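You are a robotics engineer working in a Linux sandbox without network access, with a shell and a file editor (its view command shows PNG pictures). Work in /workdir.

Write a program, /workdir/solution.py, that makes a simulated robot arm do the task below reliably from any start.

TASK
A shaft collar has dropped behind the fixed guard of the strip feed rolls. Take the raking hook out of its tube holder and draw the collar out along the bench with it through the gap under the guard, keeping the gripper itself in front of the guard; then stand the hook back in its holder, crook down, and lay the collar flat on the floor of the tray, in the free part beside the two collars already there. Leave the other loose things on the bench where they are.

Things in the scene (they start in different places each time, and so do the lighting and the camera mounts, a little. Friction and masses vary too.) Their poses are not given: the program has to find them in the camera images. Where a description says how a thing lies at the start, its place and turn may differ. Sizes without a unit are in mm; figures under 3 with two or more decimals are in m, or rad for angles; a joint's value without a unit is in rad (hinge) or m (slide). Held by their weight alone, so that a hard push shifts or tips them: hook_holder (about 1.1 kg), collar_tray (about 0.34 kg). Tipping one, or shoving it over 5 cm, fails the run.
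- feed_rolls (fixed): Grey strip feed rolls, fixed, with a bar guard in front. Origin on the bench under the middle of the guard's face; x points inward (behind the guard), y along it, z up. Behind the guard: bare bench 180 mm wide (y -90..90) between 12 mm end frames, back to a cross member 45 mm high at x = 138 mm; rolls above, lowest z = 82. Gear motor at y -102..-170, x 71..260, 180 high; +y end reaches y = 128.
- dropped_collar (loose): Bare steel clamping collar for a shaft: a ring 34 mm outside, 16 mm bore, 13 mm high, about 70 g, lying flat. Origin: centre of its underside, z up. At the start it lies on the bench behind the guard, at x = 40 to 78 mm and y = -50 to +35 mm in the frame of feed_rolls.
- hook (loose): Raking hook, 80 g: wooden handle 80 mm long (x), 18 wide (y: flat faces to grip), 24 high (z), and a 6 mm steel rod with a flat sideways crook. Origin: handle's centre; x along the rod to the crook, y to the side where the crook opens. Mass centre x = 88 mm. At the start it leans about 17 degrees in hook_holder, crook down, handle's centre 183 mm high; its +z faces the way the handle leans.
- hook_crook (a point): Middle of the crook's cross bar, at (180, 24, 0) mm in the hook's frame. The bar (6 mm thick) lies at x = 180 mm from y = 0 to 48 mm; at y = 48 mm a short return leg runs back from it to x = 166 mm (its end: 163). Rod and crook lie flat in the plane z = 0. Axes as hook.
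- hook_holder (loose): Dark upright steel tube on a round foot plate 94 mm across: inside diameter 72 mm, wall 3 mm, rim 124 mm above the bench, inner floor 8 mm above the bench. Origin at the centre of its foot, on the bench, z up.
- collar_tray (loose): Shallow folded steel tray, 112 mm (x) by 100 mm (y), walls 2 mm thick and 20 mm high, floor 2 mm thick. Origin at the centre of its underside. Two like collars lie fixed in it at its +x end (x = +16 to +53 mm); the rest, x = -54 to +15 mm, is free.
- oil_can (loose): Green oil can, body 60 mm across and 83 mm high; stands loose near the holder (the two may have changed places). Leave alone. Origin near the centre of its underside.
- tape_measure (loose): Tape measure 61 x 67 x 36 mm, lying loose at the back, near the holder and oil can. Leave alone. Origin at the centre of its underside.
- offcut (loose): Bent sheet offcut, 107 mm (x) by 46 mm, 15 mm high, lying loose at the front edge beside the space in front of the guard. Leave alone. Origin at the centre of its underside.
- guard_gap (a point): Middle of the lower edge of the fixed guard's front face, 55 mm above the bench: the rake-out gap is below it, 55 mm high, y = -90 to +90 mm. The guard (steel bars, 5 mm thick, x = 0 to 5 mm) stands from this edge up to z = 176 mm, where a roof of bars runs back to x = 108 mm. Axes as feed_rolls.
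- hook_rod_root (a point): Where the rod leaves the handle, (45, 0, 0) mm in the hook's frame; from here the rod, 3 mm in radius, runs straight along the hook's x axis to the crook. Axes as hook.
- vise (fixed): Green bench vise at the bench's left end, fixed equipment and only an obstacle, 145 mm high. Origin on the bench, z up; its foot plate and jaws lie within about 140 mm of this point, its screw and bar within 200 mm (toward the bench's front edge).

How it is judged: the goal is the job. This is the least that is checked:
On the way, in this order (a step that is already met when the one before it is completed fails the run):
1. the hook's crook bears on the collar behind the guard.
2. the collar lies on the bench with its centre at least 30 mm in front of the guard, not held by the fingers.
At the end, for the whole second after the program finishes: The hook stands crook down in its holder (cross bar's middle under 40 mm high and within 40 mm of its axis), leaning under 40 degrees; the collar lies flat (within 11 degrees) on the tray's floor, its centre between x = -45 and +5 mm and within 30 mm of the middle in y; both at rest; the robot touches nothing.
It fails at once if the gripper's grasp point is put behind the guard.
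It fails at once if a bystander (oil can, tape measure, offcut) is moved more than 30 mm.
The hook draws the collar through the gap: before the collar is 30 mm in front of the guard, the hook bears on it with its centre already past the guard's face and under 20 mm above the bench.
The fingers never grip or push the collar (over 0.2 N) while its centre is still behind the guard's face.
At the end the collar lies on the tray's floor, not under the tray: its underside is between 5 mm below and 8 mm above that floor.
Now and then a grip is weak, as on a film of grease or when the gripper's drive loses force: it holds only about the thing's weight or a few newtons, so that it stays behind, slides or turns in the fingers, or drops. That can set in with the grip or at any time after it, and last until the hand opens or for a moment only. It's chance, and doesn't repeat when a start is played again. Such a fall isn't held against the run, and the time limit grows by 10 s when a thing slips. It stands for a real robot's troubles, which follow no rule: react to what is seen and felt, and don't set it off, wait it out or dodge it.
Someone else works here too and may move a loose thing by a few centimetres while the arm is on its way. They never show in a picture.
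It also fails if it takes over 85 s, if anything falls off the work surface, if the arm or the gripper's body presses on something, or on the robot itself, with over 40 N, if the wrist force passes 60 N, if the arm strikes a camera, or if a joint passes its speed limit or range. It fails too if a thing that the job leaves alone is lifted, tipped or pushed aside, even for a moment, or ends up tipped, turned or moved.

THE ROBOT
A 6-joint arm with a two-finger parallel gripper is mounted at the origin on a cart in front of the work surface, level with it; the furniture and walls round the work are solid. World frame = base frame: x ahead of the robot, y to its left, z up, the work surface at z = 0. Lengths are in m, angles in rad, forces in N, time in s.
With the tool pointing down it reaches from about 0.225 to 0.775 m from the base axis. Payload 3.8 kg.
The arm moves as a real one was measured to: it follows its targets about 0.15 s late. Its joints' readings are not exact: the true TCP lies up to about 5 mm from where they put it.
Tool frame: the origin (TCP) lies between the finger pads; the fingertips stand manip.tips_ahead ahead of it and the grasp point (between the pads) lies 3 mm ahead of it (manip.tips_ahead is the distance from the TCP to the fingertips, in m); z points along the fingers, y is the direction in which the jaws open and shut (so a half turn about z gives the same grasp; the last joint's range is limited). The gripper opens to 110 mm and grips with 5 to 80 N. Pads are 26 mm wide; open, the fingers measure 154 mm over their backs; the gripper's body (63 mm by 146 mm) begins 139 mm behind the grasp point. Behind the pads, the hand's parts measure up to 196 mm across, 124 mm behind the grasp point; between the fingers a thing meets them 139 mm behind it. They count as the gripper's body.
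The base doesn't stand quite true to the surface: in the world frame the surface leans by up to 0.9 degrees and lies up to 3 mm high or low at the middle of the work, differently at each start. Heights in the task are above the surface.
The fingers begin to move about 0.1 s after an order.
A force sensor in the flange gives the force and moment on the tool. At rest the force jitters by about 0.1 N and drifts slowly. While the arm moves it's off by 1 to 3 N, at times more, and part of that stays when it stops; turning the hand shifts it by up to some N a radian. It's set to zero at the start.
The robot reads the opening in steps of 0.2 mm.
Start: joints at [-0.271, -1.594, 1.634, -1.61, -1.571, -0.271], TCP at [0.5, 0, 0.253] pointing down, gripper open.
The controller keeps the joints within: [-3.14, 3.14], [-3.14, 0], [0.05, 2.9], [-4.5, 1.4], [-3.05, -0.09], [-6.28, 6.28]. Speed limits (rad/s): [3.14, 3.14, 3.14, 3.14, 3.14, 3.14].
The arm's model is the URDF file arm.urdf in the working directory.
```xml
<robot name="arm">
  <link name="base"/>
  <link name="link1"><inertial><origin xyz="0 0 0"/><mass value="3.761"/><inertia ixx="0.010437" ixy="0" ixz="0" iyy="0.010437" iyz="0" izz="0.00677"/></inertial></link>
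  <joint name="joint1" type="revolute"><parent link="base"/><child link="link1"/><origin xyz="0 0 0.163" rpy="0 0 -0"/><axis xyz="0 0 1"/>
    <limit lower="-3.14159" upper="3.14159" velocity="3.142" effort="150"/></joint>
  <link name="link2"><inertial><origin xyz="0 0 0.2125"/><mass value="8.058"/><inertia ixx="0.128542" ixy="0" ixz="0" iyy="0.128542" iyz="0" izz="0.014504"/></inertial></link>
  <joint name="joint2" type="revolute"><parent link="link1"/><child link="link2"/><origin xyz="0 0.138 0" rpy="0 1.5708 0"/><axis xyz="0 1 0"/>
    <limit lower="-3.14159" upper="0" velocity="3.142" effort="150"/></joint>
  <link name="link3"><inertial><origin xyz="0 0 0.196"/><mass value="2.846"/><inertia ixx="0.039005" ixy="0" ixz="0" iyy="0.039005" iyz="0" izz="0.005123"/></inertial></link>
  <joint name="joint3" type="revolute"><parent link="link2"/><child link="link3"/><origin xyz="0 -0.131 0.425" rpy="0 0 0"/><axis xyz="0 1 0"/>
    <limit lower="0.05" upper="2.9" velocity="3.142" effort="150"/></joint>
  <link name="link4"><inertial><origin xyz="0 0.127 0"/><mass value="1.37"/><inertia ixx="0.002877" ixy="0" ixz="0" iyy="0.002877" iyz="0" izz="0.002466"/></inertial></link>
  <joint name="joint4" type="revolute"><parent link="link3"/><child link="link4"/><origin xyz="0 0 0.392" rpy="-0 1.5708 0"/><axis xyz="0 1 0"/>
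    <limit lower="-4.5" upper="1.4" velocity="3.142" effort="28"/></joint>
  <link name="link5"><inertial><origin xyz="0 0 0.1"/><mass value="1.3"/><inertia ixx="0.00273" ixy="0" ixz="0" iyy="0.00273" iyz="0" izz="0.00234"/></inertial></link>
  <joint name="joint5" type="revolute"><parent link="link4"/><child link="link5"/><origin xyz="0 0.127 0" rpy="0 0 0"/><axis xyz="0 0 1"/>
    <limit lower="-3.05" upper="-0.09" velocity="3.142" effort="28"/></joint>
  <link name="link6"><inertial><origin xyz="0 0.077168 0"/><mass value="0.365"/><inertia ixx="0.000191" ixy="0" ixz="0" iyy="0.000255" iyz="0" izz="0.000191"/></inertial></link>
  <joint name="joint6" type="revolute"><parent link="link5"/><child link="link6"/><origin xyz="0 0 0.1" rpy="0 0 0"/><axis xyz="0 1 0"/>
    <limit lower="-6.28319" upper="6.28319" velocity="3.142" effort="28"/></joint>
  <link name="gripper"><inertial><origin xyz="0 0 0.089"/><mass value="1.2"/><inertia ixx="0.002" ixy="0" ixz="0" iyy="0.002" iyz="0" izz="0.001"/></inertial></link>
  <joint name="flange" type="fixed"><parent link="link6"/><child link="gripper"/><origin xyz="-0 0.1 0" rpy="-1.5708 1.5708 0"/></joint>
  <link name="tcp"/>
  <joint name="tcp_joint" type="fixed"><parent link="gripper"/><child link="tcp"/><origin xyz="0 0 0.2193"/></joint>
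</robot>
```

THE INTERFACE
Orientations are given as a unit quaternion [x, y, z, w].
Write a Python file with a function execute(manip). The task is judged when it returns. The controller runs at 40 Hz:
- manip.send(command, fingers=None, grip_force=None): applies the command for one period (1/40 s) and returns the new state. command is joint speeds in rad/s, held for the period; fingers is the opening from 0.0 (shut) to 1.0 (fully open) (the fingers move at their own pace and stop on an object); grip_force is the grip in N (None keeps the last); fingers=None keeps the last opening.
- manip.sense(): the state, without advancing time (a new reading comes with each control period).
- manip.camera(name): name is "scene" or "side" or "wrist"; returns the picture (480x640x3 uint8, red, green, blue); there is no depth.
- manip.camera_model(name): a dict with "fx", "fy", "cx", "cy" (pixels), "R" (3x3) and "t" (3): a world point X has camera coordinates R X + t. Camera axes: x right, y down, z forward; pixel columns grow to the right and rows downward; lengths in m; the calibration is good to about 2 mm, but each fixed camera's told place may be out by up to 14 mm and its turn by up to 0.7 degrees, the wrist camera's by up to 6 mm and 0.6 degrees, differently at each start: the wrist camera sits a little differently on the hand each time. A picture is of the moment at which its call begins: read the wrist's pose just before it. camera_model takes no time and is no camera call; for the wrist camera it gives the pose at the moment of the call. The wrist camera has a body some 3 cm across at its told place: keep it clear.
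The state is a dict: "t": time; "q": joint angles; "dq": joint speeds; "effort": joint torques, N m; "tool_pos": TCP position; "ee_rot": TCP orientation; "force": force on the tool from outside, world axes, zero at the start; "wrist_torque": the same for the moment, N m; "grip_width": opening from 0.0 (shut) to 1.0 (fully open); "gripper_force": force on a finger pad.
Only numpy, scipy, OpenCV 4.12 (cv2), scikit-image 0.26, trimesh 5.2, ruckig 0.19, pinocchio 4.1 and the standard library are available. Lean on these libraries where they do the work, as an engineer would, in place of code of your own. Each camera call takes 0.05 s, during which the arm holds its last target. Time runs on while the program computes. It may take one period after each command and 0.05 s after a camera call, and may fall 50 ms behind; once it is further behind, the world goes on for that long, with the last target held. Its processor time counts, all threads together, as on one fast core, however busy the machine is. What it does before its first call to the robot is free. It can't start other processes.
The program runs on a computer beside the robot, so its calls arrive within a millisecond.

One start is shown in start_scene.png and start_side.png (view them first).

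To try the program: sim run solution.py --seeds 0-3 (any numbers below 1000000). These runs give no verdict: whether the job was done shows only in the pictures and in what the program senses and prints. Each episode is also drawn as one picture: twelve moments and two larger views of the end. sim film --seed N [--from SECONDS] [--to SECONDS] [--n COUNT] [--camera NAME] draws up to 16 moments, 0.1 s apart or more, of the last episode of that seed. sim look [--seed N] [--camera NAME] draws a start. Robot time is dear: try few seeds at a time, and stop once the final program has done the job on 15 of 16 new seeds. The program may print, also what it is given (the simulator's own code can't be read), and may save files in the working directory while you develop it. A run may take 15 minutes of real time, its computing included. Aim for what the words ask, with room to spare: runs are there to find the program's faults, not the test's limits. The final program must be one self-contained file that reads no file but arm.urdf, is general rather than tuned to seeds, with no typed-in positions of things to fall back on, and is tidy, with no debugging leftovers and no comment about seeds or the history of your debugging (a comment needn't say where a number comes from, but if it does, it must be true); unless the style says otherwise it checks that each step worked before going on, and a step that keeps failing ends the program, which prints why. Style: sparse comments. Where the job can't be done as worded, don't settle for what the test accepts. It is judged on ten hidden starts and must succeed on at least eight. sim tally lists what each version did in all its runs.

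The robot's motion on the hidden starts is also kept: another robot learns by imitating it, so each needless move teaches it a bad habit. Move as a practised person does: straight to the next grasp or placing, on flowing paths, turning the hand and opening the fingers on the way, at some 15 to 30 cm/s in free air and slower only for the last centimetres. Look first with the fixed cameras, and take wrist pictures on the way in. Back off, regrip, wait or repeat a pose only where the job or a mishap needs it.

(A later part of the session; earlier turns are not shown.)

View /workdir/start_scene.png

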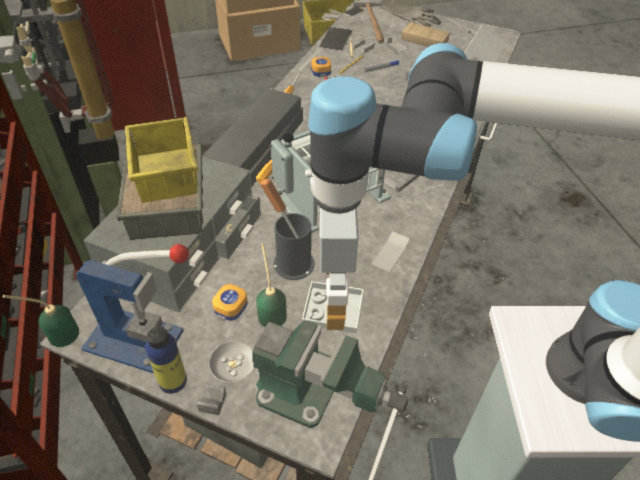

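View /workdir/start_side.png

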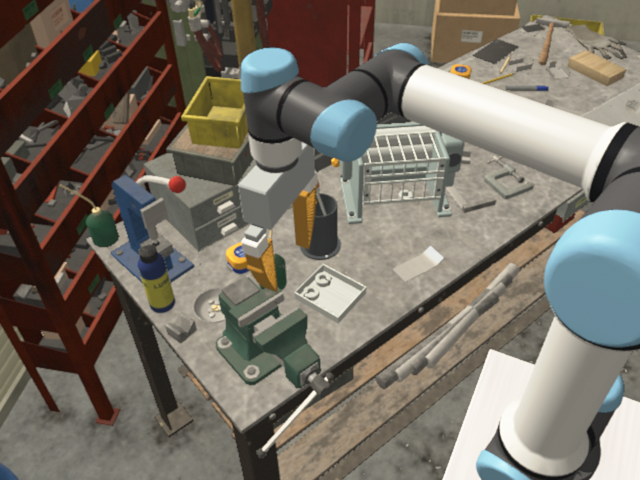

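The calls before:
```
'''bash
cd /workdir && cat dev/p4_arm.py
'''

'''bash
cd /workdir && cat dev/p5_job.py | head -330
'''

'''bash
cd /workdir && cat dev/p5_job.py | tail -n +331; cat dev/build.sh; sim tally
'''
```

```text
# ---------------------------------------------------------------- the arm

FREE_SPEED, ACCELERATION = 0.28, 0.8
TURN_SPEED, TURN_ACCELERATION = 1.7, 3.5
JOINT_SPEED = 2.7
FULL_OPENING = 110
BUMP_FORCE = 18


def progress(length, angle, speed, least_time=0.0):
    """Share of a move that is done after each control period."""
    length, angle = max(length, 1e-4), max(angle, 1e-4)
    given, trajectory = InputParameter(1), Trajectory(1)
    given.target_position = [1.0]
    given.max_velocity = [min(speed / length, TURN_SPEED / angle)]
    given.max_acceleration = [min(ACCELERATION / length, TURN_ACCELERATION / angle)]
    given.max_jerk = [given.max_acceleration[0] / 0.15]
    Ruckig(1).calculate(given, trajectory)
    count = int(np.ceil(max(trajectory.duration, least_time) / DT))
    return np.array([trajectory.at_time(t)[0][0] for t in np.linspace(0, trajectory.duration, count + 1)])


def arc(start, end, share, bulge):
    return start + np.outer(share, end - start) + np.outer(4 * share * (1 - share), np.r_[bulge, 0, 0, 0])


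class Arm:
    """Plays a queue of hand-pose increments; moves that overlap in time add up to flowing paths."""

    def __init__(self, manip):
        self.manip = manip
        self.model = pin.buildModelFromUrdf("arm.urdf")
        self.data, self.tcp = self.model.createData(), self.model.getFrameId("tcp")
        self.state = manip.sense()
        self.q = np.array(self.state["q"])
        self.pose = hand_pose(self.tool, 0.0)
        self.queue = np.zeros((0, 6))
        self.rate, self.tick = np.zeros(6), 0
        self.fingers, self.grip_force = FULL_OPENING, 40
        self.least_opening = None
        self.usual_force = np.array(self.state["force"])

    @property
    def tool(self):
        return frame(self.state["tool_pos"], Rotation.from_quat(self.state["ee_rot"]).as_matrix())

    @property
    def opening(self):
        return FULL_OPENING * self.state["grip_width"]

    @property
    def goal(self):
        return self.pose + self.queue.sum(axis=0)

    def sense(self):
        self.state = self.manip.sense()
        return self.tool, self.opening

    def solve(self, q, pose, iterations=2):
        target = hand_frame(pose)
        for _ in range(iterations):
            J = pin.computeFrameJacobian(self.model, self.data, q, self.tcp, pin.LOCAL_WORLD_ALIGNED)
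            now = self.data.oMf[self.tcp]
            error = np.r_[target[:3, 3] - now.translation, pin.log3(target[:3, :3] @ now.rotation.T)]
            q = q + np.linalg.solve(J.T @ J + 1e-6 * np.eye(6), J.T @ error)
        return q

    def allowed(self, q, margin):
        return np.all((q > self.model.lowerPositionLimit + margin) & (q < self.model.upperPositionLimit - margin))

    def strain(self, poses):
        """Cost of going through the poses: zero when easy, over one at the edge of the arm's range."""
        q, last, worst = self.q, self.pose, 0.0
        for pose in poses:
            for between in np.linspace(last, pose, 2 + int(np.abs((pose - last) * [16, 16, 16, 3, 5, 5]).max()))[1:]:
                q = self.solve(q, between, 3)
                if not self.allowed(q, 0.08):
                    return np.inf
            last, worst = pose, max(worst, (0.75 - q[2]) / 0.5, (q[2] - 2.62) / 0.25)
        return worst ** 2

    def add(self, increments, start):
        missing = start + len(increments) - len(self.queue)
        self.queue = np.vstack([self.queue, np.zeros((max(missing, 0), 6))])
        self.queue[start:start + len(increments)] += increments

    def move(self, goal, speed=FREE_SPEED, blend=0.0, bulge=(0, 0, 0)):
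        """Queue a move that begins `blend` seconds before the last ends; returns the tick of its end."""
        start = self.goal
        length = np.linalg.norm(np.diff(arc(start, goal, np.linspace(0, 1, 9), bulge)[:, :3], axis=0), axis=1).sum()
        path = arc(start, goal, progress(length, np.linalg.norm((goal - start)[3:]), speed), bulge)
        self.add(np.diff(path, axis=0), max(0, len(self.queue) - min(round(blend / DT), len(path) - 1)))
        return self.tick + len(self.queue)

    def steer(self, goal, within=0.6):
        """Bend the move under way toward a corrected goal."""
        change = goal - self.goal
        share = progress(np.linalg.norm(change[:3]), np.linalg.norm(change[3:]), FREE_SPEED,
                         min(within, len(self.queue) * DT))
        self.add(np.outer(np.diff(share), change), 0)

    def halt(self):
        """Stop where the arm really is, which is short of its target."""
        self.queue = np.outer((0.6, 0.4), hand_pose(self.tool, self.pose[3]) - self.pose)
        self.queue[:, :3] -= 0.0002 * unit(self.rate[:3])
        self.rate = np.zeros(6)

    def brake(self):
        if self.rate.any():
            self.queue = np.outer(np.linspace(1, 0, 9)[1:], self.rate)
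        self.wait(0.25)

    def step(self):
        change = self.queue[0] if len(self.queue) else np.zeros(6)
        q = self.solve(self.q, self.pose + change)
        share = min(1.0, JOINT_SPEED * DT / max(np.abs(q - self.q).max(), 1e-9))
        q = self.q + share * (q - self.q)
        if not self.allowed(q, 0.03):
            raise Failure("the move would leave the joint range")
        self.pose, self.rate = self.pose + share * change, share * change
        if share < 1:
            self.queue[:1] *= 1 - share
        else:
            self.queue, self.tick = self.queue[1:], self.tick + 1
        self.state = self.manip.send((q - self.q) / DT, self.fingers / FULL_OPENING, self.grip_force)
        self.q = q
        pace.reset()

        jolt = self.state["force"] - self.usual_force
        self.usual_force = self.usual_force + 0.06 * jolt
        if np.linalg.norm(jolt) > BUMP_FORCE:
            self.usual_force = np.array(self.state["force"])
            self.halt()
            raise Mishap("bumped into something")
        if self.least_opening and self.opening < self.least_opening:
            self.least_opening = None
            raise Mishap("the load slipped out of the fingers")

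    def run(self, until=None, left=0.0, touch=None):
        """Play the queue up to a tick, or until `left` seconds remain. Halts and returns True
        if the force changes by `touch` newtons on the way."""
        before = self.usual_force
        while len(self.queue) * DT > left and (until is None or self.tick < until):
            self.step()
            if touch and np.linalg.norm(self.state["force"] - before) > touch:
                self.halt()
                return True
        return False

    def wait(self, seconds, touch=None):
        self.add(np.zeros((round(seconds / DT), 6)), len(self.queue))
        return self.run(touch=touch)

    def grip(self, force):
        """Close the fingers and return their opening in mm once they have stopped."""
        self.fingers, self.grip_force = 0, force
        widths = []
        while len(widths) < 8 or (np.ptp(widths[-3:]) > 0.5 and len(widths) < 60):
            self.step()
            widths.append(self.opening)
        return self.opening

    def release(self, opening):
        self.fingers, self.least_opening = opening, None
        for _ in range(20):
            self.step()
            if self.opening > opening - 5:
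                break
```

```text
# ---------------------------------------------------------------- the job

GRIP_SWING = 38 * DEG                    # angle between the fingers and the hook's rod
RAKE_SWINGS = 27 * DEG, 56 * DEG         # the range of that angle that will do for raking
CROOK_CLEAR, CROOK_DOWN = 0.024, 0.004   # heights of the crook over the collar and when raking
TIP_HEIGHT = 0.002                       # fingertips over the bench when gripping something on it
COLLAR_TILT = 7 * DEG
OPENING, NARROW_OPENING = 56, 46
TRAY_SPOT = np.array([-20, 0, 2]) * MM
TRIES = 6


def backed_off(pose, distance):
    return shifted(pose, -distance * hand_frame(pose)[:3, 2])


def standing_side(hook):
    """Which way a standing hook's crook opens, seen from the side its handle leans to."""
    return np.sign(hook[:2, 2] @ hook[:2, 0])


def untwisted(hook):
    """A lying hook as it will be once the pads have rolled its handle upright."""
    return hook_frame(azimuth(hook[:, 0]), np.arccos(-hook[2, 0]), np.sign(hook[2, 2]), (0, 0, 0), hook[:3, 3])


def box_distance(boxes, points):
    outside = np.maximum(np.maximum(boxes[:, None, 0] - points, points - boxes[:, None, 1]), 0)
    return np.sqrt(np.einsum("bnk,bnk->bn", outside, outside).min())


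class Job:
    def __init__(self, manip):
        self.manip, self.arm = manip, Arm(manip)
        self.where = {}          # world frame of each thing
        self.fixed = {}          # corrected poses of the fixed cameras
        self.mount = None        # the wrist camera's frame in the tool frame
        self.held = None
        self.in_hand = None      # the held thing's frame in the tool frame
        self.first_approach = True
        self.hook_stands = True
        self.hook_slipped = False
        self.collar_is_out = False

    def run(self):
        self.survey()
        self.attempt("rake the collar out", self.get_collar_out, self.recover_hook)
        self.attempt("stand the hook in its holder", self.put_hook_back, self.recover_hook)
        self.attempt("lay the collar in the tray", self.put_collar_away, self.recover_collar)

    def attempt(self, name, step, recover):
        for trial in range(TRIES):
            try:
                if trial:
                    self.arm.brake()
                    recover()
                return step()
            except Mishap as mishap:
                print(f"{self.arm.state['t']:.1f} s, trying to {name}: {mishap}")
        self.arm.brake()
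        raise Failure(f"could not {name} in {TRIES} tries")

    def get_collar_out(self):
        while not self.collar_is_out:
            if not self.held:
                self.take_hook()
            if self.can_rake:
                self.rake()
            else:
                self.stow_hook()

    def put_hook_back(self):
        if not self.held and not self.hook_stands:
            self.take_hook()
        if self.held:
            self.stow_hook()

    def put_collar_away(self):
        if not self.held and not self.collar_in_place:
            self.take_collar()
        if self.held:
            self.lay_collar()

    # ---- what is known

    @property
    def side(self):
        return np.sign(self.in_hand[1, 1])

    @property
    def swing(self):
        return np.arctan2(-self.in_hand[0, 0], self.in_hand[2, 0])

    @property
    def can_rake(self):
        return RAKE_SWINGS[0] < self.swing < RAKE_SWINGS[1] and self.in_hand[:3, 3] @ self.in_hand[:3, 0] < 0.025

    @property
    def inward(self):
        return azimuth(self.where["rolls"][:, 0])

    @property
    def collar_in_place(self):
        x, y, _ = self.place("collar", "tray")
        return -0.041 < x < 0.001 and abs(y) < 0.026

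    def place(self, name, reference):
        return apply(inv(self.where[reference]), self.where[name][:3, 3])

    def on_bench(self, point):
        rolls = self.where["rolls"]
        return apply(rolls, apply(inv(rolls), point) * [1, 1, 0])

    def crook_at(self, pose):
        return apply(hand_frame(pose) @ self.in_hand, CROOK_MIDDLE)

    def holding_at(self, T, yaw):
        """Hand pose that puts the held thing at T."""
        return hand_pose(T @ inv(self.in_hand), yaw)

    # ---- seeing

    def look(self):
        tool, opening = self.arm.sense()
        image, model = self.manip.camera("wrist"), self.manip.camera_model("wrist")
        pace.reset()
        view = View(image, model, tool @ self.mount)
        view.hide([apply(tool, solid) for solid in finger_solids(opening)])
        return view

    def look_from(self, name):
        image, model = self.manip.camera(name), self.manip.camera_model(name)
        pace.reset()
        return View(image, model, self.fixed.get(name, told_pose(model)))

    def tool_in(self, view):
        return view.pose @ inv(self.mount)

    def update(self, name, found, least):
        if found[1] >= least:
            self.where[name] = found[0]
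        return found[1] >= least

    def survey(self):
        """Find the hook, set off toward it, and work out the rest of the bench on the way."""
        arm, where = self.arm, self.where
        self.mount = inv(arm.tool) @ told_pose(self.manip.camera_model("wrist"))
        wrist, side, scene = self.look(), self.look_from("side"), self.look_from("scene")
        self.mount = calibrate_wrist(wrist.image, wrist.model, self.mount, arm.opening)
        wrist.pose, told = arm.tool @ self.mount, scene.pose
        where.update(survey_hook(scene))
        grasp = hand_pose(where["hook"] @ inv(hook_grip(GRIP_SWING, -1)), 0.0)
        # Turn the way that leaves less turning for later; the side camera looks into the guard.
        inward = azimuth(side.pose[:, 2])
        grasp[3] = min(grasp[3] + 2 * np.pi * np.arange(-1, 2), key=lambda y: abs(y) + 1.3 * abs(y - inward))
        arm.move(backed_off(grasp, 0.09))
        pace.step = arm.step

        where.update(survey_bench(wrist, side, scene))
        for name in ("holder", "hook"):
            where[name] = scene.pose @ inv(told) @ where[name]
        where["can"] = find_oil_can(scene, where["holder"])[0]
        self.fixed = dict(side=side.pose, scene=scene.pose)

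    def see_holder(self, view):
        before = self.where["holder"]
        seen = self.update("holder", find_holder(view, before, 0.055, 0.004, 2), 0.5)
        if self.hook_stands:
            self.where["hook"] = frame(self.where["holder"][:3, 3] - before[:3, 3]) @ self.where["hook"]
        return seen

    def see_standing_hook(self, view, anew=False):
        hook = self.where["hook"]
        if anew:
            options = np.arange(0, 360, 5) * DEG, (13, 19, 25), (-1, 1), 0.006
        else:
            directions = azimuth(-hook[:, 0]) + np.arange(-32, 33, 4) * DEG
            options = directions, (15, 20, 25), (standing_side(hook),), 0.003
        return self.see_holder(view) and self.update(
            "hook", find_standing_hook(self.where["holder"], view, *options), 0.55)

    def handle_shows_over_holder(self, view):
        upright = self.where["holder"] @ frame(0.175 * EZ, pin.exp3(np.pi / 2 * EY))
        return mean_under(view.wood, view, HANDLE_CORE[2:6])(upright, grid((0, 0), 0.07, 0.004)).max() > 0.7

    def see_lying_hook(self, view):
        return self.update("hook", refine_lying_hook([view], turns(self.where["hook"], range(-8, 9, 2)), 0.04), 0.45)

    def see_oil_can(self, view):
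        can, match = find_oil_can(view, self.where["holder"])
        if match > 0.6 and np.linalg.norm((can - self.where["can"])[:2, 3]) > 0.015:
            self.where["can"] = can

    def see_rolls(self, view):
        before = self.where["rolls"]
        seen = self.update("rolls", locate(rolls_shape, turns(before, (-2, 0, 2)), 0.024, 0.003, [view],
                                           (8, 8, 5, 0.5, 0.5, 2), 1.5, 3), 0.55)
        self.where["collar"] = self.where["rolls"] @ inv(before) @ self.where["collar"]
        return seen

    def see_flat(self, name, shape, view, least):
        """Confirm a loose flat thing where it was, or else search the surroundings for it."""
        before, spread = self.where[name], (15, 15, 1, 0.3, 0.3, 8)
        before = flat(*self.on_bench(before[:3, 3]), azimuth(before[:, 0]))
        T, support, visible = fit(shape, before, spread, [view], (5, 3, 2))
        found = T, support * min(1.0, visible / 0.35)
        if found[1] < 0.75:
            found = max(found, locate(shape, turns(before, range(-24, 25, 6)), 0.05, 0.004, [view], spread, 2, 3, 2),
                        key=lambda f: f[1])
        return self.update(name, found, least)

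    def hide_load(self, view):
        if self.held:
            T = self.tool_in(view) @ self.in_hand
            view.hide([apply(T, solid) for solid in LOAD_SOLIDS[self.held]], 1)

    def see_collar(self, view, half=0.05, least=0.6):
        """Confirm the collar where it was, or else search the surroundings for it."""
        rolls, tray = self.where["rolls"], self.where["tray"]
        view.hide([apply(rolls, solid) for solid in GUARD_SOLIDS], 1)
        self.hide_load(view)

        def in_tray(T):
            return np.all(np.abs(apply(inv(tray), T[:3, 3])[:2]) < (0.045, 0.04))

        def settled(T):
            x, y, z = self.on_bench(T[:3, 3])
            return flat(x, y, tray[2, 3] + TRAY_SPOT[2] if in_tray(T) else z)

        T, support, visible = fit(collar_shape, settled(self.where["collar"]), LEVEL, [view], (4, 2, 2))
        if support < 0.8 or visible < 0.2:
            others = apply(tray, [(x * MM, y * MM, 0) for x, y in TRAY_COLLARS])
            T, support = find_collar([view], settled(self.where["collar"]), half, others)
        # Steel on steel shows few edges.
        return self.update("collar", (T, support), 0.35 if in_tray(T) else least)

    def see_hook_in_hand(self, view):
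        """Measure the hook in the fingers; returns how far its crook has moved there."""
        tool, before = self.tool_in(view), self.in_hand
        T = fit(held_hook_shape, tool @ before, (2, 1, 2, 1, 2, 0.7), [view], (8, 4, 2))[0]
        if min(support_at(crook_shape, T, view), support_at(handle_ends_shape, T, view)) < 0.4:
            if support_at(handle_ends_shape, tool @ before, view) > 0.7:
                return 0.0
            T, support = find_held_hook([view], tool, self.side, range(-14, 62, 2))
            if min(support, support_at(crook_shape, T, view)) < 0.5:
                raise Mishap("the hook has turned out of sight in the fingers")
        return self.note_hook_in_hand(inv(tool) @ T)

    def note_hook_in_hand(self, T):
        swing, before, self.in_hand = self.swing, self.in_hand, T
        self.hook_slipped |= self.swing < swing - 7 * DEG
        return np.linalg.norm(apply(T, CROOK_MIDDLE) - apply(before, CROOK_MIDDLE))

    # ---- planning

    def obstacles(self, *ignored):
        return np.vstack([apply(self.where[name], points) for name, points in OBSTACLE_POINTS.items()
                          if name not in ignored and name != self.held])

    def clearance(self, pose, points, opening=None, loaded=True):
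        """Distance from the hand and its load to the nearest of the points."""
        pace()
        local = apply(inv(hand_frame(pose)), points)
        gap = box_distance(hand_boxes(opening or self.arm.opening), local)
        if self.held and loaded:
            gap = min(gap, box_distance(LOAD_BOXES[self.held], apply(inv(self.in_hand), local)))
        return gap

    def crowding(self, poses, points, **hand):
        """Zero with 25 mm to spare at every pose, one on contact."""
        return max(0, 1 - min(self.clearance(pose, points, **hand) for pose in poses) / 0.025) ** 2

    def cheapest(self, options, cost_of, *penalties):
        chosen, lowest = None, np.inf
        for option in sorted(options, key=cost_of):
            cost = cost_of(option)
            for penalty in penalties:
                if cost < lowest:
                    cost += penalty(option)
            if cost < lowest:
                chosen, lowest = option, cost
        if chosen is None:
            raise Failure("no suitable pose is within the arm's reach")
        return chosen

    def travel(self, goal, blend=0.3):
        """Go to the goal on the flattest arc that keeps clear of everything."""
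        start, points = self.arm.goal, self.obstacles()
        share = np.linspace(0, 1, 19)[1:-1]
        first, last = (0.8 * self.clearance(pose, points) for pose in (start, goal))
        wanted = np.minimum(0.025, np.minimum(first + 0.06 * share, last + 0.06 * (1 - share)))

        def shortfall(bulge):
            worst = 0.0
            for pose, gap in zip(arc(start, goal, share, bulge), wanted):
                worst = max(worst, 1 - self.clearance(pose, points) / gap)
                if worst > 0.9:
                    break
            return 4 * worst ** 2

        bulges = [rise * EZ - away * heading(self.inward) for rise in (0, 0.025, 0.05, 0.08, 0.11, 0.15)
                  for away in (0, 0.03, 0.06)]
        bulge = self.cheapest(bulges, lambda b: 3 * np.linalg.norm(b), shortfall,
                              lambda b: 0.5 * self.arm.strain(arc(start, goal, share[::3], b)))
        return self.arm.move(goal, blend=blend, bulge=bulge)

    # ---- taking the hook

    def grasp_pose(self, grip, yaw):
        """Hand pose for a grip on the handle, with the fingertips kept off the bench."""
        hook = self.where["hook"] if self.hook_stands else untwisted(self.where["hook"])
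        pose = hand_pose(hook @ inv(grip), yaw)
        lowest_tip = apply(hand_frame(pose), box((-13, 13), (0,), (22,)))[:, 2].min()
        return shifted(pose, max(0, self.on_bench(pose[:3])[2] + TIP_HEIGHT - lowest_tip) * EZ)

    def plan_grip(self, yaw):
        """The grip on the handle that is best for raking, as far as reach and room allow."""
        hook, points = self.where["hook"], self.obstacles("hook")
        side = standing_side(hook) if self.hook_stands else np.sign(hook[2, 2])

        def effort(swing):
            pose = self.grasp_pose(hook_grip(swing, side), yaw)
            lifted = shifted(pose, (0.145 if self.hook_stands else 0.03) * EZ)
            return self.arm.strain([backed_off(pose, 0.085), lifted]) + self.crowding([pose], points, opening=OPENING)

        swings = np.radians((38, 31, 15, 0) if self.hook_stands else (40, 46, 52, 60, 70))
        return hook_grip(self.cheapest(swings, lambda swing: 0.6 * abs(swing - GRIP_SWING) + 2 * (
            not RAKE_SWINGS[0] < swing < RAKE_SWINGS[1]), effort), side)

    def take_hook(self):
```

```text
        arm, where = self.arm, self.where
        see = self.see_standing_hook if self.hook_stands else self.see_lying_hook
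        yaw = arm.goal[3] if self.hook_stands else self.inward
        grip = self.plan_grip(yaw)
        yaw = self.grasp_pose(grip, yaw)[3]

        def grasp(back=0.0):
            return backed_off(self.grasp_pose(grip, yaw), back)

        if self.first_approach:
            arm.steer(grasp(0.085), 1.0)
        else:
            self.travel(grasp(0.085))
        self.first_approach, arm.fingers = False, OPENING
        arm.run(left=0.4)
        if see(self.look()):
            arm.steer(grasp(0.085))
        arm.move(grasp(0.055), 0.06, blend=0.3)
        arm.run(left=0.4)
        view = self.look()
        if not see(view):
            raise Mishap("the hook is not where it was")
        arm.steer(grasp(0.055), 0.2)
        arm.move(grasp(), 0.14 if self.hook_stands else 0.05, blend=0.2)
        self.see_oil_can(view)
        if arm.run(left=0.05, touch=6):
            raise Mishap("touched something while reaching for the hook")
        if not 13 < arm.grip(60) < 21:
            raise Mishap("missed the hook's handle")
        self.held, arm.least_opening, self.hook_slipped = "hook", 10, False
        self.in_hand = inv(hand_frame(grasp())) @ (where["hook"] if self.hook_stands else untwisted(where["hook"]))
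        if self.hook_stands:
            arm.move(shifted(arm.goal, apply(where["holder"], 0.155 * EZ) - self.crook_at(arm.goal)), 0.22)
        else:
            self.lift_crook_clear()
        self.hook_stands = False

    def lift_crook_clear(self):
        """From low down: draw the crook out from under the guard, then raise the hand over it."""
        arm, rolls = self.arm, self.where["rolls"]
        x, y, z = apply(inv(rolls), self.crook_at(arm.goal))
        arm.move(shifted(arm.goal, max(CROOK_CLEAR - z, 0) * EZ), 0.08)
        if x > -0.04 and abs(y) < 0.09 and z < 0.055:
            arm.move(shifted(arm.goal, -(x + 0.045) * heading(self.inward)), 0.12, blend=0.1)
        crook, yaw = self.crook_at(arm.goal), arm.goal[3]
        for swing in np.arange(arm.goal[4] + self.swing - 22 * DEG, 25 * DEG, -22 * DEG):
            crook = crook + 0.015 * EZ
            arm.move(self.holding_at(hook_frame(yaw, swing, self.side, CROOK_MIDDLE, crook), yaw), blend=0.3)

    # ---- raking

    def rake_pose(self, collar, turn, pitch, height, across=0.0):
        """Hand pose with the crook round a collar whose place is given in the frame of the rolls."""
        yaw = self.inward + turn
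        place = apply(self.where["rolls"], (collar[0], collar[1], height)) + 0.02 * heading(yaw)
        return self.holding_at(hook_frame(yaw, (90 - pitch) * DEG, self.side, CROOK_MIDDLE + across * EY, place), yaw)

    def rake_poses(self, plan):
        """Poses to look from, to enter by, over and behind the collar, and at the end of the pull."""
        out, turn = plan
        along = heading(turn)
        behind = self.place("collar", "rolls") + 0.011 * along
        entry = behind - along * max(behind[0] + 0.04, 0.04) / along[0]
        pitch = np.clip(np.arctan2(0.018, max(behind[0] + 0.025, 0.01)) / DEG, 8, 13)
        return dict(view=self.rake_pose(entry - 0.01 * along, turn, 11, 0.17, 0.005),
                    entry=self.rake_pose(entry, turn, 13, CROOK_CLEAR + 0.006, 0.005),
                    over=self.rake_pose(behind, turn, pitch, CROOK_CLEAR, 0.005),
                    down=self.rake_pose(behind, turn, pitch + 6, CROOK_DOWN, 0.005),
                    out=self.rake_pose(out, turn, 21, CROOK_DOWN))

    def plan_rake(self):
        """Where to leave the collar, and how far to turn the hook, to stay clear of the other things."""
        rolls, collar = self.where["rolls"], self.place("collar", "rolls")
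        around, in_lane = self.obstacles(), np.vstack([self.obstacles("rolls"), apply(rolls, BAY_POINTS)])

        def slant(plan):
            pull = np.arctan2(collar[1] - plan[0][1], max(collar[0] - plan[0][0], 0.03))
            return 0.4 * pull ** 2 + 0.6 * (pull - plan[1]) ** 2

        def grasp_room(out):
            return min(self.crowding([self.over_collar(apply(rolls, out), self.inward + turn * DEG, COLLAR_TILT, 0)],
                                     around, opening=OPENING, loaded=False) for turn in (-20, 0, 20))

        def lane_room(plan):
            stops = self.rake_poses(plan)
            return (self.crowding([stops["entry"], *np.linspace(stops["down"], stops["out"], 5)], in_lane)
                    + 0.5 * self.arm.strain([stops["entry"], stops["out"]]))

        room = {(-0.06, y, 0): grasp_room((-0.06, y, 0)) for y in np.arange(-0.04, 0.061, 0.01)}
        return self.cheapest(product(room, np.arange(-15, 21, 5) * DEG), lambda plan: slant(plan) + room[plan[0]],
                             lane_room)

    def check_rake_grip(self, view):
        self.see_hook_in_hand(view)
        if not self.can_rake:
            raise Mishap("the hook has turned too far in the fingers to rake with")

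    def rake(self):
        arm = self.arm
        lifted = arm.tick + len(arm.queue)
        plan = self.plan_rake()
        arrival = self.travel(self.rake_poses(plan)["view"], blend=0.25)
        for tick in (lifted, (lifted + arrival) // 2):
            arm.run(until=tick)
            self.check_rake_grip(self.look())
        arm.steer(self.rake_poses(plan)["view"])
        arm.move(self.rake_poses(plan)["entry"], 0.17, blend=0.4)
        arm.run(until=arrival - 2)
        view = self.look()
        self.check_rake_grip(view)
        self.hide_load(view)
        if not self.see_rolls(view):
            raise Mishap("cannot make out the guard")
        if not self.see_flat("offcut", offcut_shape, view, 0.7):
            self.update("offcut", find_offcut([view], self.where["rolls"]), 0.65)
        self.see_collar(view, least=0.7)
        plan = self.plan_rake()
        arm.steer(self.rake_poses(plan)["entry"])

        arm.run(left=0.15)
        self.check_rake_grip(self.look())
        arm.steer(self.rake_poses(plan)["entry"], 0.2)
        arm.move(self.rake_poses(plan)["over"], 0.16, blend=0.25)
        if arm.run(left=0.3, touch=7):
            raise Mishap("the hook caught on the way in")
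        self.see_collar(self.look(), least=0.75)
        arm.steer(self.rake_poses(plan)["over"], 0.2)
        arm.move(self.rake_poses(plan)["down"], 0.06, blend=0.1)
        arm.move(self.rake_poses(plan)["out"], 0.12, blend=0.05)
        if arm.run(left=0.1, touch=12):
            raise Mishap("the hook caught on the way out")

        self.where["collar"] = self.where["rolls"] @ frame(plan[0])
        arm.move(shifted(arm.goal, 0.004 * heading(arm.goal[3]) + 0.045 * EZ), 0.12, blend=0.05)
        arm.run(left=0.25)
        view = self.look()
        self.see_hook_in_hand(view)
        self.collar_is_out = self.see_collar(view, 0.03) and self.place("collar", "rolls")[0] < -0.04
        if not self.collar_is_out:
            raise Mishap("the collar did not come out")

    # ---- putting the hook back

    def stow_hook(self):
        """A hook that has slipped may hang loose, so it goes in upright and is leant over inside."""
        arm, where = self.arm, self.where
        lean = 0 if self.hook_slipped else 13

        def pose(yaw, height, forward=0.0, lean=lean):
            place = apply(where["holder"], height * EZ) + forward * heading(yaw)
            return self.holding_at(hook_frame(yaw, lean * DEG, self.side, CROOK_MIDDLE, place), yaw)

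        def check(view):
            if -12 * DEG < self.swing < RAKE_SWINGS[1] and self.see_hook_in_hand(view) > 0.02:
                raise Mishap("the hook has turned in the fingers")
            self.hide_load(view)
            return self.see_holder(view)

        def reach(yaw):
            poses = [pose(yaw, 0.155)]
            if not self.collar_is_out:
                retaken = hook_frame(yaw, 17 * DEG, self.side, CROOK_MIDDLE, apply(where["holder"], 0.155 * EZ))
                poses.append(hand_pose(retaken @ inv(hook_grip(GRIP_SWING, self.side)), yaw))
            return arm.strain(poses)

        now, points = arm.goal[3], self.obstacles("holder")
        yaw = self.cheapest(now + np.arange(-180, 181, 15) * DEG, lambda y: 0.15 * (y - now) ** 2, reach,
                            lambda y: self.crowding([pose(y, 0.15), pose(y, 0.013, 0.007, 13)], points,
                                                    opening=OPENING))
        begin = arm.tick + len(arm.queue)
        arrival = self.travel(pose(yaw, 0.155))
        arm.run(until=(begin + arrival) // 2)
        view = self.look()
        seen = check(view)
        self.see_flat("tray", tray_shape, view, 0.65)
        arm.steer(pose(yaw, 0.155))
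        arm.run(left=0.05)
        if not (check(self.look()) or seen or self.see_holder(self.look_from("scene"))):
            raise Mishap("cannot make out the holder")
        arm.steer(pose(yaw, 0.15), 0.2)
        if self.hook_slipped:
            arm.move(pose(yaw, 0.115), 0.035, blend=0.1)
        arm.move(pose(yaw, 0.03, 0.005), 0.17, blend=0.15)
        arm.move(pose(yaw, 0.013, 0.007, 13), 0.05, blend=0.25)
        arm.wait(0.05, touch=6)
        if apply(inv(where["holder"]), self.crook_at(arm.goal))[2] > 0.05:
            arm.move(pose(yaw, 0.16), 0.15)
            arm.run()
            raise Mishap("the hook did not go down into the holder")
        where["hook"] = hook_frame(yaw, 15 * DEG, self.side, CROOK_MIDDLE, self.crook_at(arm.goal))
        arm.release(OPENING)
        self.held, self.hook_stands = None, True
        arm.move(backed_off(arm.goal, 0.075), 0.2)
        arm.run(left=0.35)
        if not self.handle_shows_over_holder(self.look()):
            raise Mishap("the hook is not standing in the holder")

    # ---- after a mishap with the hook

    def recover_hook(self):
        arm = self.arm
        if self.held and arm.least_opening is None:
            self.held = None
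        if self.held:
            self.measure_held_hook()
        else:
            self.find_loose_hook()
        if not self.collar_is_out:
            self.find_collar_at_guard()

    def measure_held_hook(self):
        arm = self.arm
        if arm.goal[2] < 0.16:
            self.lift_crook_clear()
            arm.move(shifted(arm.goal, max(0, 0.24 - arm.goal[2]) * EZ), blend=0.3)
            arm.wait(0.2)
        try:
            self.see_hook_in_hand(self.look())
            return
        except Mishap:
            pass
        arm.move(shifted(arm.goal, max(0, 0.34 - arm.goal[2]) * EZ))
        place = apply(self.where["rolls"], (-0.17, 0.03, 0.34))
        side_on = min(self.inward + np.array([-1, 1]) * np.pi / 2, key=lambda y: abs(y - arm.goal[3]))
        arm.move(np.r_[place, side_on, -20 * DEG, 0], blend=0.3)
        arm.wait(0.4)
        views = [self.look()] + [align_on_fingers(self.look_from(name), arm.tool, arm.opening) for name in self.fixed]
        T, support = find_held_hook(views, arm.tool, self.side, range(-70, 100, 2))
        if support < 0.35:
            raise Mishap("cannot make out the hook in the fingers")
        self.note_hook_in_hand(inv(arm.tool) @ T)

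    def find_loose_hook(self):
        arm, where = self.arm, self.where
        arm.release(OPENING)
        near_holder = np.linalg.norm((arm.goal[:3] - where["holder"][:3, 3])[:2]) < 0.12
        if arm.goal[2] < 0.25:
            arm.move(backed_off(arm.goal, 0.07), 0.2)
        if not near_holder:
            arm.move(shifted(arm.goal, max(0, 0.27 - arm.goal[2]) * EZ), blend=0.3)
        arm.wait(0.3)
        self.hook_stands = True
        if near_holder and self.see_standing_hook(self.look(), anew=True):
            return
        scene = self.look_from("scene")
        if self.handle_shows_over_holder(scene) and self.see_standing_hook(scene, anew=True):
            return
        self.hook_stands = False
        views = [self.look(), scene, self.look_from("side")]
        middle = flat(*WORKSPACE[0], where["rolls"][2, 3])
        if not self.update("hook", find_lying_hook(views, middle, (0.28, 0.36)), 0.35):
            arm.move(shifted(arm.goal, max(0, 0.3 - arm.goal[2]) * EZ))
            arm.move(np.r_[apply(where["rolls"], (-0.17, 0.03, 0.32)), arm.goal[3], 0, 0], blend=0.3)
            arm.run()
            raise Mishap("cannot find the hook")

    def find_collar_at_guard(self):
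        rolls, side = self.where["rolls"], self.look_from("side")
        side.hide([apply(rolls, solid) for solid in GUARD_SOLIDS[:4]], 1)
        if self.update("collar", find_collar([side], rolls @ flat(0.01, 0), (0.1, 0.075)), 0.8):
            self.collar_is_out = self.place("collar", "rolls")[0] < -0.045

    # ---- the collar

    def over_collar(self, place, yaw, tilt, height):
        """Hand pose with the fingertips `height` above where they grip a collar lying at `place`."""
        tips = place + (TIP_HEIGHT + 0.008 * np.sin(tilt) + height) * EZ
        return backed_off(np.r_[tips, yaw, tilt, 0], self.manip.tips_ahead)

    def take_collar(self):
        arm, where = self.arm, self.where

        def pose(grip, height):
            return self.over_collar(where["collar"][:3, 3], *grip, height)

        def plan(yaw):
            points = self.obstacles()
            grips = product(yaw + np.arange(-90, 91, 10) * DEG, (COLLAR_TILT, 15 * DEG, 23 * DEG))
            return self.cheapest(grips, lambda g: 0.3 * (g[0] - yaw) ** 2 + g[1],
                                 lambda g: self.crowding([pose(g, 0.05), pose(g, 0)], points, opening=opening))

        opening = OPENING if np.abs(self.place("collar", "tray")[:2]).max() > 0.09 else NARROW_OPENING
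        clear = arm.tick + len(arm.queue)
        grip = plan(self.inward)
        self.travel(pose(grip, 0.1), blend=0.25)
        arm.move(pose(grip, 0.03), 0.13, blend=0.35)
        arm.run(until=clear + 8)
        arm.fingers = opening
        arm.run(left=0.4)
        if not self.see_collar(self.look(), least=0.55):
            raise Mishap("the collar is not where it was")
        if self.place("collar", "rolls")[0] > -0.012 and abs(self.place("collar", "rolls")[1]) < 0.11:
            raise Failure("the collar lies too close to the guard to be gripped")
        grip = plan(grip[0])
        arm.steer(pose(grip, 0.03), 0.2)
        arm.move(pose(grip, 0), 0.07, blend=0.15)
        arm.run(touch=4)
        if not 23 < arm.grip(30) < 38:
            raise Mishap("missed the collar")
        self.held, arm.least_opening = "collar", 16
        self.in_hand = inv(hand_frame(arm.goal)) @ where["collar"]
        arm.move(shifted(arm.goal, 0.045 * EZ), 0.2)

    def lay_collar(self):
        arm, where = self.arm, self.where
        now, tilt = arm.goal[3:5]

        def pose(yaw, height):
            pose = np.r_[apply(where["tray"], TRAY_SPOT + height * EZ), yaw, tilt, 0]
            return shifted(pose, -hand_frame(pose)[:3, :3] @ self.in_hand[:3, 3])

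        square, points = now + wrap(azimuth(where["tray"][:, 0]) - now), self.obstacles("tray")
        yaw = self.cheapest(square + np.arange(-90, 91, 15) * DEG,
                            lambda y: 0.04 * (y - now) ** 2 + 0.3 * np.sin(y - square) ** 2,
                            lambda y: self.crowding([pose(y, 0.05), pose(y, 0)], points, opening=NARROW_OPENING))
        self.travel(pose(yaw, 0.055))
        arm.run(left=0.25)
        view = self.look()
        self.hide_load(view)
        if not self.see_flat("tray", tray_shape, view, 0.45):
            raise Mishap("cannot make out the tray")
        arm.steer(pose(yaw, 0.055), 0.3)
        arm.move(pose(yaw, 0.005), 0.13, blend=0.2)
        arm.move(pose(yaw, -0.004), 0.011, blend=0.12)
        arm.run(left=0.9)
        arm.wait(0.1, touch=3)
        arm.release(NARROW_OPENING)
        self.held, where["collar"] = None, where["tray"] @ frame(TRAY_SPOT)
        arm.move(shifted(arm.goal, 0.08 * EZ), 0.2)
        arm.wait(0.1)
        if not (self.see_collar(self.look(), 0.02) and self.collar_in_place):
            raise Mishap("the collar is not in its place in the tray")

    def recover_collar(self):
        arm, where = self.arm, self.where
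        if self.held and arm.least_opening:
            arm.move(shifted(arm.goal, max(0, 0.12 - arm.goal[2]) * EZ))
            return
        if self.held:
            self.held, where["collar"] = None, frame((where["collar"][:3, 3] + arm.goal[:3]) / 2)
        arm.release(OPENING)
        for height, half in ((0.11, 0.12), (0.25, 0.2)):
            if arm.goal[2] < height:
                arm.move(shifted(arm.goal, (height - arm.goal[2]) * EZ))
                arm.run(left=0.3)
                arm.fingers = FULL_OPENING if height > 0.2 else OPENING
                arm.wait(0.25)
            view = self.look()
            self.see_flat("tray", tray_shape, view, 0.6)
            if self.see_collar(view, half, 0.7):
                return
        raise Mishap("cannot find the collar")


def execute(manip):
    try:
        Job(manip).run()
    except (Failure, Mishap) as error:
        print("Stopped:", error)
    finally:
        pace.step = None
cd /workdir/dev; cat p1_core.py p2_shapes.py p3_find.py p4_arm.py p5_job.py > ../solution.py; cat ../solution.py wrap.py > rec.py
cat rec.py inject.py > inj.py; rm -f claim_*
version 1, dev/probe.py: 2 runs, on seeds 0-1; peak wrist force 0 N, highest fall 0 mm, largest shift of a thing to be left alone 0 mm
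version 2, dev/probe2.py: 2 runs, on seeds 0-1; peak wrist force 1 N, highest fall 0 mm, largest shift of a thing to be left alone 0 mm
version 3, dev/probe.py: 56 runs, on seeds 0-15,100-139; peak wrist force 0 N, highest fall 0 mm, largest shift of a thing to be left alone 0 mm
version 4, dev/rec.py: 1 runs, on seeds 0; peak wrist force 3 N, highest fall 0 mm, largest shift of a thing to be left alone 0 mm
version 5, dev/rec2.py: 3 runs, on seeds 1-3; peak wrist force 44 N, highest fall 0 mm, largest shift of a thing to be left alone 0 mm
version 6, dev/rec.py: 4 runs, on seeds 1-4; peak wrist force 13 N, highest fall 1 mm, largest shift of a thing to be left alone 0 mm
version 7, dev/inj.py: 4 runs, on seeds 5-8; peak wrist force 9 N, highest fall 244 mm, largest shift of a thing to be left alone 0 mm
version 8, dev/inj.py: 4 runs, on seeds 9-12; peak wrist force 12 N, highest fall 29 mm, largest shift of a thing to be left alone 0 mm
The program as it stands hasn't run.
```

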